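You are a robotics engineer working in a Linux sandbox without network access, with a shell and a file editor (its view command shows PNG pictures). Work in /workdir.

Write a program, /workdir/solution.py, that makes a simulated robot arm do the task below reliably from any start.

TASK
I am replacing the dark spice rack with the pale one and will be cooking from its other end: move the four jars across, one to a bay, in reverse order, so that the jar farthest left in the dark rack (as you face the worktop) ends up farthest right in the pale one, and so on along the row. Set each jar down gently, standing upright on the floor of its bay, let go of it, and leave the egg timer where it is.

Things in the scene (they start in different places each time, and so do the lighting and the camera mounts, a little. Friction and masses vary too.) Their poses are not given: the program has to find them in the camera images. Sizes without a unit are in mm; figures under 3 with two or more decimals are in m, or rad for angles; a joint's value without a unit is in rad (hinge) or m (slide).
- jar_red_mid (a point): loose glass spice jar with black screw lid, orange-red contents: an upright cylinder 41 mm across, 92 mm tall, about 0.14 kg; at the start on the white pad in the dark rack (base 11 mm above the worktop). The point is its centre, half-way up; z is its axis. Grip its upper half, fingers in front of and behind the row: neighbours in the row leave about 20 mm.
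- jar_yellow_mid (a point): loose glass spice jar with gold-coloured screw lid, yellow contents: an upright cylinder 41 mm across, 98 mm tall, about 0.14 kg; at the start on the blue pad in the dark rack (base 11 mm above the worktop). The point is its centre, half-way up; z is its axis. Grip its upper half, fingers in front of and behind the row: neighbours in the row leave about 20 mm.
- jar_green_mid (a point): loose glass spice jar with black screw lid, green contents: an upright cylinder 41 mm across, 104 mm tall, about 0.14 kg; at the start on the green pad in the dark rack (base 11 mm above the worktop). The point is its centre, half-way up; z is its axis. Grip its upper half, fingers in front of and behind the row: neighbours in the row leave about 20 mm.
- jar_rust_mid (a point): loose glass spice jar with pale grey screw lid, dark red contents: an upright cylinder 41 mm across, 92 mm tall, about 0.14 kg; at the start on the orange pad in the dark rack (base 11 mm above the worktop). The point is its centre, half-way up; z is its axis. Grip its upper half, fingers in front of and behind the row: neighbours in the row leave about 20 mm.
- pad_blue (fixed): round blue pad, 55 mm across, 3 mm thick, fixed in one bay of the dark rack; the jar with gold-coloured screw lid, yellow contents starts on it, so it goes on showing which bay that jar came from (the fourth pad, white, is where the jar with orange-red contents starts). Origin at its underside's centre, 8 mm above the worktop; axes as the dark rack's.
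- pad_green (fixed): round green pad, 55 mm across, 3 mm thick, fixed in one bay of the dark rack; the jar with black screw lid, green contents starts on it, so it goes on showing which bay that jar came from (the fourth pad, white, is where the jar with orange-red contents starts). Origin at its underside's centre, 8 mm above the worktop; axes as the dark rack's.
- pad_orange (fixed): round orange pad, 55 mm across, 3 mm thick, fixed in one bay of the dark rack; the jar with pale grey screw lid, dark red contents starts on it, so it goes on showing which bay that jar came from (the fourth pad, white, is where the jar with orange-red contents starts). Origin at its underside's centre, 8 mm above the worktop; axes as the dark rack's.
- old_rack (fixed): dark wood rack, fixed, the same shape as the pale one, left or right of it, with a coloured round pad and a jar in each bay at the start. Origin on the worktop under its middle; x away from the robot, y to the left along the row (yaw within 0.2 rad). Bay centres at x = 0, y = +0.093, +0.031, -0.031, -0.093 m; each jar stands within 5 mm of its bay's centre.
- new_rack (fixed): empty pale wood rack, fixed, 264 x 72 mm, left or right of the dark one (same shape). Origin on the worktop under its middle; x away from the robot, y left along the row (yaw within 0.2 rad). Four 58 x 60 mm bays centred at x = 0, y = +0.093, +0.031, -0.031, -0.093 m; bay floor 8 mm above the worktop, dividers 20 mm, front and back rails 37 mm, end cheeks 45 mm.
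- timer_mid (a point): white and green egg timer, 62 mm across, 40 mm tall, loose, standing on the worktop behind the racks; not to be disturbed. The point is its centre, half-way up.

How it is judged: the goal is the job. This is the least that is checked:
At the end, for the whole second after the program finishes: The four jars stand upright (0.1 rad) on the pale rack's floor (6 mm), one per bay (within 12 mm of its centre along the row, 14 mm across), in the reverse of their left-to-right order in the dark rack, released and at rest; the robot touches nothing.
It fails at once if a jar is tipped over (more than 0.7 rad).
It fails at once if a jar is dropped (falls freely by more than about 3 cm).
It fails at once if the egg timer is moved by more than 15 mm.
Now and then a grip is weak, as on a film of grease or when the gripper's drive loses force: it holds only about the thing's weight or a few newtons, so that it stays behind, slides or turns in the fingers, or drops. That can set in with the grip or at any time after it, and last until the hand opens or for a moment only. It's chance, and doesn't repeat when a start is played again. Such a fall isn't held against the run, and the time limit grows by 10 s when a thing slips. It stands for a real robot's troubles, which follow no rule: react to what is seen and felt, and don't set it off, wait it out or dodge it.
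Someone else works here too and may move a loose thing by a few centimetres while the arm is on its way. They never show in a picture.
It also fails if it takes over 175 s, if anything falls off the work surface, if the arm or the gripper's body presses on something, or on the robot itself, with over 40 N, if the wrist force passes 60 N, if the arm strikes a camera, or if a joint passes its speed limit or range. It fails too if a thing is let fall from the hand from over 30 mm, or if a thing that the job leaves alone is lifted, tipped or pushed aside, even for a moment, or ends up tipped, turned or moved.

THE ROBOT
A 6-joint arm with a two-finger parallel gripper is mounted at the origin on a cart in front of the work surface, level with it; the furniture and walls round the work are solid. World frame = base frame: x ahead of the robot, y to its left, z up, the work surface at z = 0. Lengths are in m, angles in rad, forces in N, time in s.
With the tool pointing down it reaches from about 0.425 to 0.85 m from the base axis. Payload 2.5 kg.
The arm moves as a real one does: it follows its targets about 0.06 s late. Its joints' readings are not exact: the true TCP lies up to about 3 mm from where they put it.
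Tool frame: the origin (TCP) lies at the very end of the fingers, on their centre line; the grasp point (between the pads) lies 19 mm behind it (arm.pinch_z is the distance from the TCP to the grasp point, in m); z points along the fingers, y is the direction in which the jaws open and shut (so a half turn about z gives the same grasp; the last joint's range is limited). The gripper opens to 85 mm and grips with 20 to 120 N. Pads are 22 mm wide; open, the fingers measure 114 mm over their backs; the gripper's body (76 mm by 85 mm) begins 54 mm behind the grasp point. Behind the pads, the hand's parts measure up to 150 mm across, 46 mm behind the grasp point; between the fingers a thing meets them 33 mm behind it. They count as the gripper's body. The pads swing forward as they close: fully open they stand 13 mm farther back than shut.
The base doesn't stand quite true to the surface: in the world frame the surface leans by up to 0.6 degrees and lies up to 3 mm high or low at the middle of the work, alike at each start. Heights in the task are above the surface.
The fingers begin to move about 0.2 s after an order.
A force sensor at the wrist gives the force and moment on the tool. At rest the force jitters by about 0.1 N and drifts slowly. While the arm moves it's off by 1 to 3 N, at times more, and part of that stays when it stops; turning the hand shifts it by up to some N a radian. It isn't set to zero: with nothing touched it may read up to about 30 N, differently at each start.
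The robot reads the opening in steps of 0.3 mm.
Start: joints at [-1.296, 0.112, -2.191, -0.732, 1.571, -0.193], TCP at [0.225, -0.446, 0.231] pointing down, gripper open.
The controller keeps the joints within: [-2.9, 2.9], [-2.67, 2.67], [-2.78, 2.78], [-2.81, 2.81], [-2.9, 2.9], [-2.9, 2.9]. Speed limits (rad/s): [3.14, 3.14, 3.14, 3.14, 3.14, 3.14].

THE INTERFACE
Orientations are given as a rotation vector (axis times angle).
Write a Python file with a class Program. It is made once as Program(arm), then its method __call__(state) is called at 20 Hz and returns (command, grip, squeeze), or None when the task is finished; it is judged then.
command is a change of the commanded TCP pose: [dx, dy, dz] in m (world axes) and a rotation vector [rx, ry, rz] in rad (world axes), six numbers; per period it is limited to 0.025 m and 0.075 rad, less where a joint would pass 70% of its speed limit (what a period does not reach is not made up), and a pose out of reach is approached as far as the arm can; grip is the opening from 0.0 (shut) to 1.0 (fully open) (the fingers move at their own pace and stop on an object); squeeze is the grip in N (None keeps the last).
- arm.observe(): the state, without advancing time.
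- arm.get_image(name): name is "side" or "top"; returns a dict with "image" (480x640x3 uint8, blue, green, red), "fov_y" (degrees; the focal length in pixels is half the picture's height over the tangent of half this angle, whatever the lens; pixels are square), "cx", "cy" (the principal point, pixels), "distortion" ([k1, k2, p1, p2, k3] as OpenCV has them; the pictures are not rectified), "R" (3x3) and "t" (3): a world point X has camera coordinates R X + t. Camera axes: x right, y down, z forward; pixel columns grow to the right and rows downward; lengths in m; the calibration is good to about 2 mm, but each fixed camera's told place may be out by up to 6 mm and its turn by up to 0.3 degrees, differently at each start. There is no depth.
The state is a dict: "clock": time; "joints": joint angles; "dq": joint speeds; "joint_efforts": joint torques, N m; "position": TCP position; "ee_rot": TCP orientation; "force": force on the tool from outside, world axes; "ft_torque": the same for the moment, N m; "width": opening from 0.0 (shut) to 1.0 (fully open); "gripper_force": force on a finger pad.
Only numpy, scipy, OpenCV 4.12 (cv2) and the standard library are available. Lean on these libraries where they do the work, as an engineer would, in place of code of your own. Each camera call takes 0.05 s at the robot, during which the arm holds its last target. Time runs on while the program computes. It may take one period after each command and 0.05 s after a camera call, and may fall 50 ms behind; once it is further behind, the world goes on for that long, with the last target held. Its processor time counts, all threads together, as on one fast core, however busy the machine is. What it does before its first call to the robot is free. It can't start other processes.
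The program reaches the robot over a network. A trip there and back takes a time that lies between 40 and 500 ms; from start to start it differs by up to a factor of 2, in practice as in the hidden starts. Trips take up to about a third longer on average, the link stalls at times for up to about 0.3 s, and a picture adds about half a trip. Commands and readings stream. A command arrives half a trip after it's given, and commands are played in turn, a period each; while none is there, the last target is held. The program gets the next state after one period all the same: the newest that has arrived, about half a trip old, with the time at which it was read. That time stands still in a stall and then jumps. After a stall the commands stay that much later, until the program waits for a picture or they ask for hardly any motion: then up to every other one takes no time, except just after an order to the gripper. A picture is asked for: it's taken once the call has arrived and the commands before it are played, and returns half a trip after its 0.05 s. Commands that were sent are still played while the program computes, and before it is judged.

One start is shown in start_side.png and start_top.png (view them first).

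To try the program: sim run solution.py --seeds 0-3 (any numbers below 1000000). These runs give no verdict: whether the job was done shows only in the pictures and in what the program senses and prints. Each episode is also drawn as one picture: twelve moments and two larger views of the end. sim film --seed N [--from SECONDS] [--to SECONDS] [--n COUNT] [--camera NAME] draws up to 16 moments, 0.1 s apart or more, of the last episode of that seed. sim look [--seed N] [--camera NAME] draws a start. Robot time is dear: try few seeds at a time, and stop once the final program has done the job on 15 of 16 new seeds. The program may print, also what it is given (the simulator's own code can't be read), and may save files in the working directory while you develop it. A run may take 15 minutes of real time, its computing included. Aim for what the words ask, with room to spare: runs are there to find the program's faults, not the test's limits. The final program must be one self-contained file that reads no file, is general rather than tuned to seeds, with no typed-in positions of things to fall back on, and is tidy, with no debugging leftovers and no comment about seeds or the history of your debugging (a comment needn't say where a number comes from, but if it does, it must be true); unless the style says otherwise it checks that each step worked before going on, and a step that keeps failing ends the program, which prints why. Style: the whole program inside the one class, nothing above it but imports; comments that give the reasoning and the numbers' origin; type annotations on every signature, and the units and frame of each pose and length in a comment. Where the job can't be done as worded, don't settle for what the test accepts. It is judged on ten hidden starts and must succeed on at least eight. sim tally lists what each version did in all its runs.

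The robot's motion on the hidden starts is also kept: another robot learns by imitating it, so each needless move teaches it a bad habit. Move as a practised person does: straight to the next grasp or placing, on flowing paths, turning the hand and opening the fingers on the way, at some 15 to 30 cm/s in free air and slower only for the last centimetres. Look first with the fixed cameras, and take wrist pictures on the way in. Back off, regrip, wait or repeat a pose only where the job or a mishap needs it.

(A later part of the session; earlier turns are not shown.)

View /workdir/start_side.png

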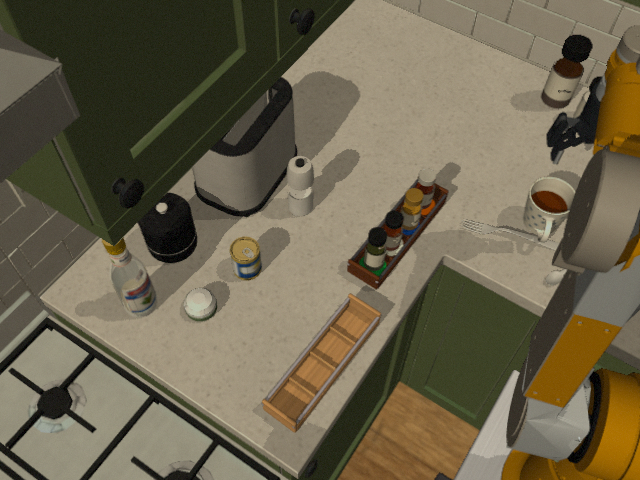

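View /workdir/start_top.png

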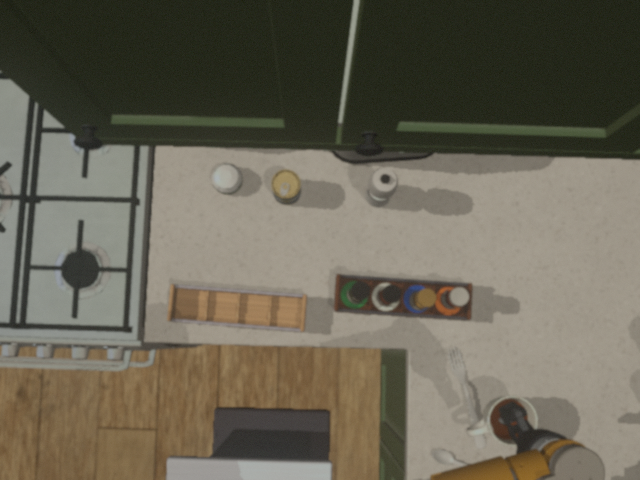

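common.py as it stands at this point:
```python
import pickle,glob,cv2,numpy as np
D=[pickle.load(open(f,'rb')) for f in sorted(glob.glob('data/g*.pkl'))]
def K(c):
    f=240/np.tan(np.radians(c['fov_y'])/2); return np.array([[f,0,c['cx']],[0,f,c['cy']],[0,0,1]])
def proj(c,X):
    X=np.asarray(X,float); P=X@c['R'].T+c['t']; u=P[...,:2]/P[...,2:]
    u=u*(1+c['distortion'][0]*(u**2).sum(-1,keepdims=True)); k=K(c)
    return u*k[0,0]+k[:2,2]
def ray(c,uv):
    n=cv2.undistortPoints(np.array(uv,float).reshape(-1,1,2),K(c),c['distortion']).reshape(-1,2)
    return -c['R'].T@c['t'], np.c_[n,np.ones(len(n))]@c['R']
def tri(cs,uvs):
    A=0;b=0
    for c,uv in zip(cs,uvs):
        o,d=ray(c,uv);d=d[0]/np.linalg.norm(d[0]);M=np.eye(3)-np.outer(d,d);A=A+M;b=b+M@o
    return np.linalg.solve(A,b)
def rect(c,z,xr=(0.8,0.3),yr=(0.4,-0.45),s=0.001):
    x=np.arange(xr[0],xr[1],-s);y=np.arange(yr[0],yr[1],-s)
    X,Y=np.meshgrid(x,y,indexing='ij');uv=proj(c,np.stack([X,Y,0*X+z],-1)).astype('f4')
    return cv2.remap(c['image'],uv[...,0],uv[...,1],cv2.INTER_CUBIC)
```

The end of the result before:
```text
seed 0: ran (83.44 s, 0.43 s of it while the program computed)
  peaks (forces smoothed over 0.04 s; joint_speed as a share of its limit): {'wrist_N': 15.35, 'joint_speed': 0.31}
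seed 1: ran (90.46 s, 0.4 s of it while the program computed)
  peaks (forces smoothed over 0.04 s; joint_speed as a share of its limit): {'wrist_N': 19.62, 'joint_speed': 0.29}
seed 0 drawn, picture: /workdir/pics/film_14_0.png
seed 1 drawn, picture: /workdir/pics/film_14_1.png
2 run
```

View /workdir/pics/film_14_0.png

```bash
cd /workdir; python3 -c "import matplotlib; print(matplotlib.__version__)"; cat > t3.py <<'E'
from common import *
from scipy.spatial.transform import Rotation
np.set_printoptions(precision=1,suppress=True,linewidth=200)
for e in(0,1):
  log,pics,info=pickle.load(open(f'data/e{e:03d}.pkl','rb'))
  rows=[]
  for k in range(4):
    row=[]
    for tag,cmd,ims,s in pics[1+5*k:6+5*k]:
        c=ims['side']; u,v=proj(c,cmd[:3]+[0,0,0.0]).astype(int)
        im=cv2.getRectSubPix(c['image'],(130,130),(float(u),float(v)))
        row.append(cv2.resize(im,None,fx=3,fy=3,interpolation=cv2.INTER_CUBIC))
    rows.append(np.hstack(row))
  cv2.imwrite(f'pics/h{e}.png',np.vstack(rows))
  if e==0:
    n=0
    for s,cmd,g,tag in log[:330]:
        n+=1
        if tag in('grip','touch','open') or n%4==0:
          print(tag,round(s['clock'],2),cmd[:3]*1e3,(s['position']-cmd[:3])*1e3,s['force'],round(s['width']*85,1),round(s['gripper_force'],1),Rotation.from_rotvec(s['ee_rot']).apply([0,0,1e3])[:2])
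E
python3 t3.py
```

View /workdir/pics/h0.png

View /workdir/pics/h1.png

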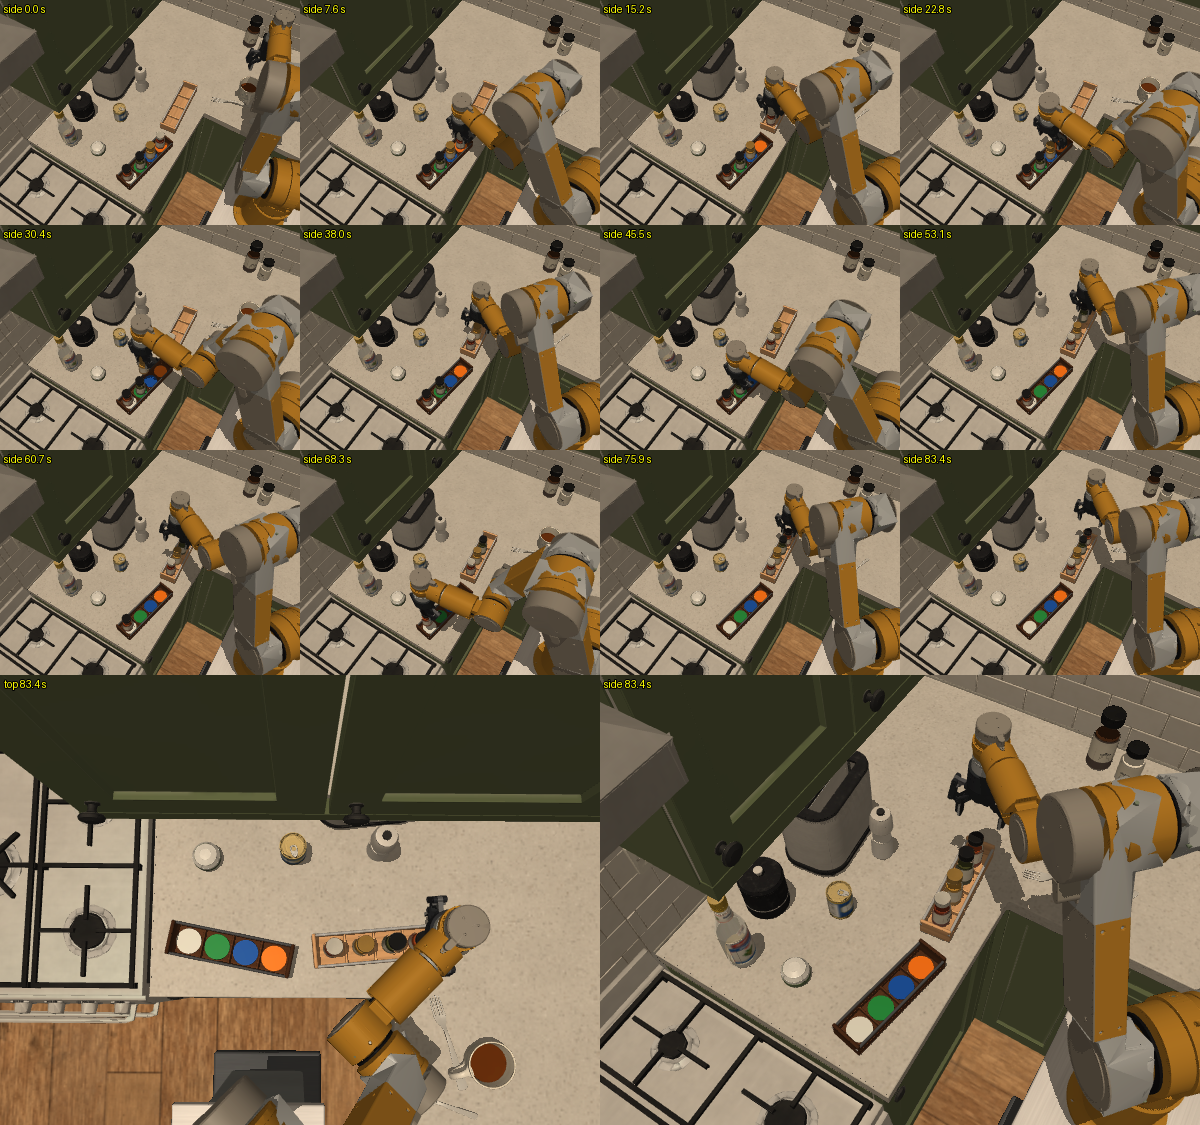

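```text
go 1.35 [ 237.1 -436.4  228.6] [-12.   -8.8   1.7] [  3.5   5.9 -10.3] 85.0 0.0 [-1.2  4.4]
go 1.54 [ 275.2 -408.4  223.5] [-50.  -36.8   6.8] [  3.4   6.3 -10.9] 85.0 0.0 [-1.2  4.2]
go 1.73 [ 315.3 -379.   218.1] [-82.1 -61.6  12.2] [  2.8   6.3 -11. ] 85.0 0.0 [ 0.7 -3.6]
go 1.94 [ 355.3 -349.6  212.7] [-86.5 -64.4  12.9] [  3.    5.  -11.2] 85.0 0.0 [ 0.5 -3.3]
go 2.15 [ 395.4 -320.1  207.3] [-85.1 -64.1  14. ] [  3.8   7.  -11.2] 85.0 0.0 [ 1.8 -5.5]
go 2.32 [ 434.2 -290.1  201.8] [-91.  -68.6  14. ] [ 4.4  7.3 -8.9] 85.0 0.0 [ 0.3 -3.2]
go 2.55 [ 450.3 -248.9  192.7] [-60.3 -75.6  16.9] [  5.8   5.2 -10.6] 85.0 0.0 [-0.2 -3.3]
go 2.75 [ 451.1 -200.4  181.2] [-21.7 -94.6  22.8] [  7.8   5.9 -12. ] 85.0 0.0 [-0.7 -3.2]
go 2.94 [ 451.7 -151.7  169.7] [  -0.7 -107.3   27.2] [ 9.1  4.9 -9.7] 85.0 0.0 [ 1.2 -5.1]
go 3.15 [ 452.4 -103.   158.2] [  -0.8 -105.    25.6] [  7.7   4.7 -11.1] 85.0 0.0 [-1.6 -3.1]
go 3.35 [453.  -58.6 146. ] [  -0.5 -100.9   26.8] [  7.    2.3 -10.5] 85.0 0.0 [-1.1 -3.5]
go 3.55 [453.1 -47.  132.1] [  0.6 -64.1  30.5] [  8.3   2.7 -11.8] 85.0 0.0 [ 1.4 -4.7]
go 3.75 [453.1 -47.  130. ] [  1.6 -17.6  20.9] [  8.    4.6 -10.9] 85.0 0.0 [ 2.2 -4.4]
go 3.93 [453.1 -47.  130. ] [ 1.7 -0.8  7. ] [  7.3   4.7 -11.8] 85.0 0.0 [ 0.8 -3.9]
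down 5.16 [453.1 -47.  127.1] [ 0.3 -1.1  3.9] [  7.6   3.5 -10.8] 85.0 0.0 [-1.9 -4.4]
down 5.37 [453.1 -47.  110. ] [ 0.4 -1.1 21.2] [  8.1   3.6 -10.5] 85.0 0.0 [-1.5 -4.5]
down 5.58 [453.1 -47.   90. ] [ 1.1 -1.3 38.3] [ 7.6  3.5 -9.4] 85.0 0.0 [ 1.1 -5.3]
down 5.78 [453.1 -47.   72.1] [ 0.5 -1.  39.9] [ 8.1  3.4 -9.5] 85.0 0.0 [-1.5 -4.4]
down 5.97 [453.1 -47.   68. ] [ 0.5 -1.2 23.8] [ 8.4  3.2 -9.7] 85.0 0.0 [-2.  -4.3]
grip 6.08 [453.1 -47.   68. ] [ 0.6 -1.3 13.8] [  8.    4.3 -10.3] 85.0 0.0 [-2.2 -4.3]
grip 6.12 [453.1 -47.   68. ] [ 0.5 -1.2  9. ] [  8.    3.9 -10.6] 85.0 0.0 [-2.7 -4.1]
grip 6.17 [453.1 -47.   68. ] [ 0.1 -1.1  4.8] [  7.7   3.3 -10.1] 85.0 0.0 [-4.1 -3.7]
grip 6.21 [453.1 -47.   68. ] [-0.3 -1.   2.8] [  7.3   3.  -11.3] 85.0 0.0 [-5.1 -3.4]
grip 6.23 [453.1 -47.   68. ] [-0.2 -1.   1.9] [  7.3   3.2 -10.9] 85.0 0.0 [-4.8 -3.4]
grip 6.29 [453.1 -47.   68. ] [-0.1 -1.1  0.6] [  7.6   3.1 -10.8] 85.0 0.0 [-4.1 -3.7]
grip 6.38 [453.1 -47.   68. ] [ 0.4 -1.1  0.7] [  8.5   3.8 -10.6] 85.0 0.0 [-2.3 -4.2]
grip 6.42 [453.1 -47.   68. ] [ 0.5 -1.2  0.8] [  8.2   3.6 -10.3] 85.0 0.0 [-1.8 -4.4]
grip 6.47 [453.1 -47.   68. ] [ 0.3 -1.1  0.6] [  7.5   3.7 -10.5] 85.0 0.0 [-2.4 -4.2]
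grip 6.52 [453.1 -47.   68. ] [ 0.5 -1.2  0.8] [  7.9   3.4 -10.4] 85.0 0.0 [-1.9 -4.3]
grip 6.57 [453.1 -47.   68. ] [ 0.4 -1.2  0.8] [  7.7   3.2 -10.8] 85.0 0.0 [-2.1 -4.3]
grip 6.63 [453.1 -47.   68. ] [ 0.4 -1.2  0.9] [  7.9   3.8 -10.3] 80.5 0.0 [-1.8 -4.4]
grip 6.67 [453.1 -47.   68. ] [ 0.4 -1.2  0.9] [  7.9   3.7 -10.3] 75.1 0.0 [-1.8 -4.4]
grip 6.72 [453.1 -47.   68. ] [ 0.4 -1.2  1. ] [  8.2   3.8 -10.4] 68.3 0.0 [-1.8 -4.4]
grip 6.77 [453.1 -47.   68. ] [ 0.4 -1.2  1. ] [  7.9   3.6 -10.6] 62.4 0.0 [-1.7 -4.4]
grip 6.82 [453.1 -47.   68. ] [ 0.4 -1.2  1.1] [  8.    3.8 -10.7] 55.1 0.0 [-1.6 -4.4]
grip 6.88 [453.1 -47.   68. ] [ 0.4 -1.2  1.1] [  7.8   3.7 -10.6] 46.2 0.0 [-1.6 -4.5]
grip 6.92 [453.1 -47.   68. ] [ 0.6 -1.2  1.3] [ 5.6  4.6 -3.6] 39.3 23.5 [-0.8 -4.8]
grip 6.97 [453.1 -47.   68. ] [ 0.6 -1.3  1.3] [ 7.8  3.5 -7.8] 39.3 22.5 [-0.8 -4.8]
grip 7.01 [453.1 -47.   68. ] [ 0.6 -1.3  1.3] [ 8.2  3.4 -9.7] 39.3 22.4 [-0.9 -4.7]
grip 7.08 [453.1 -47.   68. ] [ 0.6 -1.3  1.3] [ 8.1  3.5 -9.3] 39.3 22.4 [-0.9 -4.7]
grip 7.13 [453.1 -47.   68. ] [ 0.6 -1.2  1.3] [ 7.9  3.5 -9.3] 39.3 22.4 [-0.9 -4.8]
grip 7.15 [453.1 -47.   68. ] [ 0.6 -1.2  1.3] [ 7.9  3.5 -9.3] 39.3 22.4 [-0.9 -4.8]
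grip 7.2 [453.1 -47.   68. ] [ 0.6 -1.2  1.3] [ 8.1  3.7 -9.3] 39.3 22.4 [-0.9 -4.7]
grip 7.28 [453.1 -47.   68. ] [ 0.6 -1.3  1.3] [ 8.1  3.7 -9.3] 39.3 22.4 [-0.9 -4.7]
grip 7.32 [453.1 -47.   68. ] [ 0.6 -1.2  1.3] [ 8.3  3.5 -9.3] 39.3 22.4 [-0.9 -4.7]
grip 7.35 [453.1 -47.   68. ] [ 0.5 -1.2  1.3] [ 8.4  3.8 -8.8] 39.3 22.4 [-0.9 -4.7]
grip 7.42 [453.1 -47.   68. ] [ 0.5 -1.2  1.3] [ 8.1  3.5 -9.2] 39.3 22.4 [-0.9 -4.7]
grip 7.47 [453.1 -47.   68. ] [ 0.5 -1.2  1.3] [ 8.3  3.3 -8.9] 39.3 22.4 [-0.9 -4.7]
grip 7.53 [453.1 -47.   68. ] [ 0.5 -1.2  1.3] [ 8.4  3.5 -9. ] 39.3 22.4 [-0.9 -4.7]
grip 7.58 [453.1 -47.   68. ] [ 0.5 -1.2  1.3] [ 8.4  3.6 -8.9] 39.3 22.4 [-0.9 -4.7]
grip 7.61 [453.1 -47.   68. ] [ 0.5 -1.2  1.3] [ 8.4  3.6 -8.9] 39.3 22.4 [-0.9 -4.7]
lift 8.74 [453.1 -47.   71.4] [ 0.5 -1.2 -2.1] [ 8.4  3.4 -8.7] 39.3 22.4 [-0.9 -4.7]
lift 8.97 [453.1 -47.   92. ] [  0.5  -1.2 -22.7] [ 8.6  3.3 -8.9] 39.3 22.4 [-0.9 -4.7]
lift 9.15 [453.1 -47.  115.3] [ -0.5  -0.8 -45.4] [  8.5   3.9 -12.3] 39.3 22.3 [-4.4 -3.4]
lift 9.36 [453.1 -47.  124.9] [ -0.4  -0.8 -37.1] [  9.    4.6 -11.1] 39.3 22.3 [-3.1 -3.8]
lift 9.57 [453.1 -47.  125. ] [ -1.2  -0.6 -11.8] [  8.5   3.8 -11.7] 39.3 22.3 [-3.6 -3.7]
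lift 9.76 [453.1 -47.  125. ] [-0.5 -0.9  0.7] [  8.3   3.1 -11.5] 39.3 22.3 [-1.  -4.8]
lift 9.97 [453.1 -47.  125. ] [-0.2 -1.   1.1] [  7.6   3.2 -11.4] 39.3 22.3 [-2.2 -4.3]
carry 11.18 [458.9 -47.  125. ] [-5.5 -1.   1. ] [  7.9   3.5 -11.8] 39.3 22.3 [-2.  -4.3]
carry 11.35 [493.1 -47.  125. ] [-39.7  -1.    1. ] [  8.    3.6 -11.8] 39.3 22.3 [-2.  -4.3]
carry 11.57 [523.4 -61.8 125. ] [-63.7  13.9   1. ] [  6.7   3.5 -11.7] 39.3 22.3 [-2.2 -4.4]
carry 11.77 [ 532.6 -108.7  125. ] [-39.5  60.6   1. ] [  7.9   2.8 -11.6] 39.3 22.3 [-1.5 -4.4]
carry 11.97 [ 536.9 -154.8  125. ] [-13.1  94.4   0.4] [  9.    4.6 -12.2] 39.3 22.3 [-2.  -3.3]
carry 12.18 [ 509.7 -168.   125. ] [23.1 60.7  0.1] [  8.1   1.5 -12.4] 39.3 22.3 [-2.3 -4.6]
carry 12.37 [ 476.7 -168.   125. ] [61.2 18.5  0.1] [  7.6   5.1 -13. ] 39.3 22.3 [-1.5 -4.2]
carry 12.57 [ 471.7 -168.   125. ] [45.6 -0.4 -1.5] [  6.9   7.1 -11.7] 39.3 22.2 [-4.8 -2.4]
carry 12.75 [ 471.7 -168.   125. ] [11.3  0.1 -1.1] [  3.7   4.6 -10.7] 39.3 22.2 [-5.4 -2.2]
lower 13.97 [ 471.7 -168.   122.1] [ 0.3 -1.   3.9] [  5.8   4.9 -11.7] 39.3 22.2 [-0.4 -4.5]
lower 14.18 [ 471.7 -168.   105. ] [ 0.3 -1.  21.1] [  5.8   5.1 -11.8] 39.3 22.2 [-0.4 -4.5]
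lower 14.35 [ 471.7 -168.    85.1] [ 1.2 -1.5 41. ] [  6.3   5.1 -10.9] 39.3 22.2 [ 3.4 -6.8]
lower 14.57 [ 471.7 -168.    73.5] [ 0.6 -1.2 33.3] [  6.3   4.8 -11.4] 39.3 22.2 [ 0.6 -5.1]
lower 14.78 [ 471.7 -168.    73. ] [ 1.  -1.4 15.6] [ 7.1  4.9 -9.9] 39.3 22.2 [ 1.2 -5.4]
lower 14.97 [ 471.7 -168.    73. ] [-0.1 -0.9  1. ] [  5.8   5.6 -12.4] 39.3 22.2 [-2.2 -3.4]
lower 15.18 [ 471.7 -168.    73. ] [ 0.3 -1.2  0.9] [  5.6   5.1 -11.6] 39.3 22.2 [-0.6 -4.5]
lower 15.37 [ 471.7 -168.    73. ] [ 0.4 -1.1  0.9] [  6.1   5.  -11.7] 39.3 22.2 [-0.4 -4.5]
touch 15.42 [ 471.7 -168.    73. ] [ 0.3 -1.1  0.9] [  5.6   4.7 -11.6] 39.3 22.2 [-0.5 -4.5]
touch 15.47 [ 471.7 -168.    72.9] [ 0.3 -1.1  0.9] [  6.1   4.9 -11.8] 39.3 22.2 [-0.7 -4.4]
touch 15.53 [ 471.7 -168.    72.8] [ 0.3 -1.1  1.1] [  5.9   4.8 -11.8] 39.3 22.2 [-0.6 -4.4]
touch 15.57 [ 471.7 -168.    72.6] [ 0.3 -1.1  1.2] [  6.    4.7 -11.5] 39.3 22.2 [-0.7 -4.4]
touch 15.62 [ 471.7 -168.    72.4] [ 0.3 -1.1  1.5] [  6.4   5.1 -11.8] 39.3 22.2 [-0.6 -4.4]
touch 15.68 [ 471.7 -168.    72.1] [ 0.3 -1.1  1.9] [  6.7   5.  -11.8] 39.3 22.2 [-0.4 -4.6]
touch 15.72 [ 471.7 -168.    71.8] [ 0.4 -1.1  2.3] [  6.5   5.  -11.6] 39.3 22.2 [-0.2 -4.7]
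touch 15.78 [ 471.7 -168.    71.5] [ 0.4 -1.1  2.6] [  6.3   5.2 -11.9] 39.3 22.2 [-0.2 -4.7]
touch 15.81 [ 471.7 -168.    71.2] [ 0.4 -1.1  2.9] [  6.4   4.9 -11.7] 39.3 22.2 [-0.2 -4.7]
touch 15.86 [ 471.7 -168.    70.9] [ 0.4 -1.1  3.2] [  6.3   5.1 -11.7] 39.3 22.2 [-0.2 -4.7]
touch 15.92 [ 471.7 -168.    70.6] [ 0.4 -1.1  3.5] [  6.2   5.1 -11.8] 39.3 22.2 [-0.2 -4.7]
touch 15.95 [ 471.7 -168.    70.3] [ 0.4 -1.1  3.8] [  6.3   5.4 -11.7] 39.3 22.2 [-0.2 -4.7]
touch 16.02 [ 471.7 -168.    70. ] [ 0.5 -1.2  4.3] [  6.3   4.8 -11.6] 39.3 22.2 [ 0.5 -5.1]
touch 16.08 [ 471.7 -168.    69.7] [ 0.8 -1.4  4.6] [  6.7   4.9 -11.5] 39.3 22.2 [ 1.5 -5.6]
touch 16.11 [ 471.7 -168.    69.4] [ 0.7 -1.4  4.7] [  6.2   5.  -11.4] 39.3 22.2 [ 1.4 -5.6]
touch 16.18 [ 471.7 -168.    69.1] [ 0.5 -1.2  4.3] [  6.1   5.2 -11.8] 39.3 22.2 [ 0.6 -5.1]
touch 16.23 [ 471.7 -168.    68.8] [ 0.5 -1.2  4.1] [  6.4   5.1 -11.8] 39.3 22.2 [ 0.3 -5. ]
touch 16.27 [ 471.7 -168.    68.5] [ 0.4 -1.2  4. ] [  6.2   4.7 -11.4] 39.3 22.2 [ 0.1 -4.9]
touch 16.32 [ 471.7 -168.    68.2] [ 0.3 -1.1  3.8] [  5.9   5.1 -11.4] 39.3 22.2 [-0.1 -4.7]
touch 16.36 [ 471.7 -168.    67.9] [ 0.3 -1.1  3.8] [  6.1   4.9 -11.5] 39.3 22.2 [-0.2 -4.7]
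touch 16.4 [ 471.7 -168.    67.6] [ 0.3 -1.1  3.8] [  5.5   4.8 -11.6] 39.3 22.2 [-0.3 -4.6]
touch 16.4 [ 471.7 -168.    67.3] [ 0.3 -1.1  4.1] [  5.5   4.8 -11.6] 39.3 22.2 [-0.3 -4.6]
touch 16.52 [ 471.7 -168.    67. ] [ 0.2 -1.   3.6] [  6.3   5.4 -11.6] 39.3 22.2 [-0.6 -4.4]
touch 16.57 [ 471.7 -168.    66.7] [ 0.2 -1.   3.5] [  6.2   5.2 -11.8] 39.3 22.2 [-0.6 -4.4]
touch 16.62 [ 471.7 -168.    66.4] [ 0.2 -1.   3.5] [  6.2   5.4 -11.9] 39.3 22.2 [-0.7 -4.4]
touch 16.67 [ 471.7 -168.    66.1] [ 0.1 -1.   3.6] [  6.1   5.5 -11.8] 39.3 22.2 [-1.  -4.2]
touch 16.73 [ 471.7 -168.    65.8] [ 0.2 -1.   3.7] [  6.3   5.7 -11.5] 39.3 22.2 [-0.6 -4.4]
touch 16.77 [ 471.7 -168.    65.5] [ 0.2 -1.   3.9] [  5.9   5.1 -11.8] 39.3 22.2 [-0.5 -4.5]
touch 16.82 [ 471.7 -168.    65.2] [ 0.1 -1.   3.7] [  6.5   5.4 -11.7] 39.3 22.2 [-0.8 -4.3]
touch 16.86 [ 471.7 -168.    64.9] [ 0.1 -1.   3.8] [  6.4   5.1 -11.6] 39.3 22.2 [-0.8 -4.3]
touch 16.91 [ 471.7 -168.    64.6] [ 0.1 -1.   3.8] [  6.7   4.9 -11.7] 39.3 22.2 [-0.9 -4.3]
touch 16.96 [ 471.7 -168.    64.3] [ 0.  -0.9  3.8] [  6.1   4.7 -11.9] 39.3 22.2 [-0.9 -4.2]
touch 17.02 [ 471.7 -168.    64. ] [ 0.  -0.9  3.6] [  6.1   4.9 -11.3] 39.3 22.2 [-1.  -4.2]
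touch 17.07 [ 471.7 -168.    63.7] [-0.  -0.9  3.7] [  6.3   4.8 -11.5] 39.3 22.2 [-1.  -4.2]
touch 17.12 [ 471.7 -168.    63.4] [ 0.  -0.9  3.6] [ 5.3  5.6 -8.6] 39.3 22.5 [-0.9 -4.2]
touch 17.18 [ 471.7 -168.    63.1] [ 0.3 -1.1  3.9] [ 5.9  5.4 -9.4] 39.3 22.3 [-0.1 -4.7]
touch 17.23 [ 471.7 -168.    63.1] [ 0.6 -1.3  3.9] [ 5.8  5.1 -8.3] 39.3 22.5 [ 0.7 -5.2]
touch 17.26 [ 471.7 -168.    63.1] [ 0.7 -1.4  3.9] [ 5.6  5.4 -7. ] 39.3 22.6 [ 1.2 -5.6]
touch 17.32 [ 471.7 -168.    63.1] [ 1.1 -1.6  3.9] [ 5.1  5.6 -4.7] 39.3 22.9 [ 2.2 -6.3]
touch 17.36 [ 471.7 -168.    63.1] [ 1.2 -1.7  3.9] [ 4.9  5.4 -3.1] 39.3 23.0 [ 2.7 -6.6]
touch 17.4 [ 471.7 -168.    63.1] [ 1.4 -1.8  3.9] [ 4.6  5.6 -1.6] 39.3 23.1 [ 3.3 -7.1]
touch 17.48 [ 471.7 -168.    63.1] [ 1.8 -2.1  3.9] [4.6 5.9 0.1] 39.3 23.3 [ 4.5 -7.9]
touch 17.52 [ 471.7 -168.    63.1] [ 2.  -2.2  3.9] [4.3 5.9 1.2] 39.3 23.4 [ 5.2 -8.3]
touch 17.56 [ 471.7 -168.    63.1] [ 2.2 -2.3  3.9] [3.9 5.9 2.1] 39.3 23.6 [ 5.8 -8.7]
touch 17.62 [ 471.7 -168.    63.1] [ 2.5 -2.5  3.9] [3.9 6.3 4.1] 39.3 23.8 [ 6.8 -9.4]
touch 17.67 [ 471.7 -168.    63.1] [ 2.6 -2.6  3.9] [3.7 5.9 4.4] 39.3 23.8 [ 7.1 -9.5]
touch 17.69 [ 471.7 -168.    63.1] [ 2.7 -2.6  3.9] [3.8 6.1 4.1] 39.3 23.8 [ 7.1 -9.6]
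touch 17.73 [ 471.7 -168.    63.1] [ 2.6 -2.6  3.9] [3.8 6.1 3.9] 39.3 23.8 [ 7.1 -9.6]
touch 17.82 [ 471.7 -168.    63.1] [ 2.7 -2.6  3.9] [3.9 6.  4.1] 39.3 23.8 [ 7.2 -9.6]
touch 17.88 [ 471.7 -168.    63.1] [ 2.6 -2.6  3.9] [3.7 6.1 4. ] 39.3 23.8 [ 7.1 -9.6]
touch 17.92 [ 471.7 -168.    63.1] [ 2.6 -2.6  3.9] [3.7 6.2 4.2] 39.3 23.8 [ 7.1 -9.6]
touch 17.97 [ 471.7 -168.    63.1] [ 2.6 -2.6  3.9] [3.6 6.  4.1] 39.3 23.8 [ 7.1 -9.6]
open 18.0 [ 471.7 -168.    63.1] [ 2.6 -2.6  3.9] [3.9 6.3 4.3] 39.3 23.8 [ 7.1 -9.6]
open 18.06 [ 471.7 -168.    63.1] [ 2.6 -2.6  3.9] [3.9 6.  3.9] 39.3 23.8 [ 7.1 -9.6]
open 18.12 [ 471.7 -168.    63.1] [ 2.6 -2.6  3.9] [3.9 6.3 4.2] 39.3 23.8 [ 7.1 -9.6]
open 18.18 [ 471.7 -168.    63.1] [ 2.6 -2.6  3.9] [3.9 6.1 4.1] 39.3 23.8 [ 7.1 -9.5]
open 18.23 [ 471.7 -168.    63.1] [ 2.7 -2.6  3.9] [3.8 5.9 4.2] 39.3 23.8 [ 7.2 -9.6]
open 18.27 [ 471.7 -168.    63.1] [ 2.6 -2.6  3.9] [3.8 6.3 4. ] 39.3 23.8 [ 7.1 -9.5]
open 18.32 [ 471.7 -168.    63.1] [ 2.6 -2.6  3.9] [3.8 6.  4.2] 39.3 23.8 [ 7.1 -9.6]
open 18.38 [ 471.7 -168.    63.1] [ 2.7 -2.6  3.9] [3.7 6.3 4.2] 39.3 23.8 [ 7.2 -9.6]
open 18.43 [ 471.7 -168.    63.1] [ 2.6 -2.6  3.9] [3.8 6.2 4.3] 39.3 23.8 [ 7.1 -9.6]
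open 18.48 [ 471.7 -168.    63.1] [ 2.7 -2.6  3.9] [3.9 6.1 4.2] 39.3 23.8 [ 7.2 -9.6]
open 18.52 [ 471.7 -168.    63.1] [ 2.6 -2.6  3.9] [3.8 6.1 4.3] 39.3 23.8 [ 7.1 -9.6]
open 18.57 [ 471.7 -168.    63.1] [ 2.2 -2.2  3.2] [ 6.7  5.4 -9.6] 41.6 0.0 [ 5.4 -7.8]
open 18.62 [ 471.7 -168.    63.1] [ 0.6 -1.3  1.3] [  4.1   6.3 -13.1] 48.7 0.0 [ 0.7 -5.4]
open 18.68 [ 471.7 -168.    63.1] [ 1.4 -1.7  2. ] [ 7.1  5.3 -9.8] 56.1 0.0 [ 2.8 -6.3]
open 18.71 [ 471.7 -168.    63.1] [ 1.3 -1.7  2. ] [ 6.3  5.2 -9.7] 60.9 0.0 [ 2.6 -6.4]
open 18.77 [ 471.7 -168.    63.1] [ 0.8 -1.3  1.3] [  5.8   5.5 -11. ] 70.3 0.0 [ 1.  -5.3]
open 18.82 [ 471.7 -168.    63.1] [ 1.1 -1.6  1.6] [  6.3   5.2 -10.2] 77.2 0.0 [ 1.7 -5.8]
open 18.88 [ 471.7 -168.    63.1] [ 0.8 -1.4  1.4] [  6.1   5.3 -10.8] 83.5 0.0 [ 1.  -5.4]
open 18.93 [ 471.7 -168.    63.1] [ 0.8 -1.4  1.3] [  6.5   4.9 -10.5] 85.0 0.0 [ 0.7 -5.2]
open 18.98 [ 471.7 -168.    63.1] [ 0.7 -1.4  1.3] [  6.2   4.6 -10.7] 85.0 0.0 [ 0.5 -5.1]
open 19.02 [ 471.7 -168.    63.1] [ 0.6 -1.2  1.1] [  6.4   4.8 -10.8] 85.0 0.0 [ 0.1 -4.8]
open 19.07 [ 471.7 -168.    63.1] [ 0.5 -1.2  1.1] [  6.5   4.5 -10.7] 85.0 0.0 [-0.  -4.8]
open 19.12 [ 471.7 -168.    63.1] [ 0.4 -1.2  1.1] [  6.4   4.7 -10.4] 85.0 0.0 [-0.2 -4.7]
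up 19.18 [ 471.7 -168.    63.4] [ 0.4 -1.1  0.7] [  6.4   5.3 -10.5] 85.0 0.0 [-0.3 -4.6]
up 20.38 [ 471.7 -168.    78.4] [  0.3  -0.9 -14.4] [  6.5   5.2 -10.5] 85.0 0.0 [-0.7 -4.3]
up 20.56 [ 471.7 -168.   108.1] [  0.1  -0.8 -44.3] [  6.7   5.2 -10.3] 85.0 0.0 [-1.4 -4. ]
up 20.77 [ 471.7 -168.   136.4] [ -0.6  -0.4 -60.4] [  4.2   5.4 -11.6] 85.0 0.0 [-3.9 -2.6]
up 20.94 [ 471.7 -168.   145. ] [ -0.9  -0.2 -46.2] [  5.2   3.7 -10. ] 85.0 0.0 [-3.5 -2.8]
go 21.17 [ 471.4 -160.9  145. ] [ -0.6  -7.2 -12.5] [ 7.1  5.2 -9.6] 85.0 0.0 [-2.2 -3.4]
go 21.38 [ 469.9 -118.1  145. ] [  1.5 -50.4   1.2] [ 6.   5.3 -9.6] 85.0 0.0 [-0.3 -4.6]
go 21.56 [468.1 -68.1 145. ] [  3.5 -98.2   0.7] [  6.    4.  -11.1] 85.0 0.0 [-1.9 -4. ]
go 21.77 [466.3 -18.3 144.9] [   3.5 -107.7   -0.2] [  7.    6.3 -10.7] 85.0 0.0 [-4.3 -2.5]
go 21.97 [465.3  12.3 137.7] [  3.  -89.8   7.3] [ 6.2  5.3 -9.7] 85.0 0.0 [-4.3 -2.8]
go 22.15 [465.2  13.9 130.1] [  1.4 -45.7  15. ] [  7.7   4.4 -11.6] 85.0 0.0 [-4.5 -3. ]
go 22.35 [465.2  13.9 130. ] [ 1.1 -5.6 13.2] [ 7.7  6.3 -9.9] 85.0 0.0 [ 0.5 -3.9]
down 22.57 [465.2  13.9 129.8] [ 1.  -2.   8.9] [ 7.6  3.3 -8.9] 85.0 0.0 [ 0.5 -4.8]
Traceback (most recent call last):
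  File "<string>", line 1, in <module>
    import matplotlib; print(matplotlib.__version__)
    ^^^^^^^^^^^^^^^^^
ModuleNotFoundError: No module named 'matplotlib'
```

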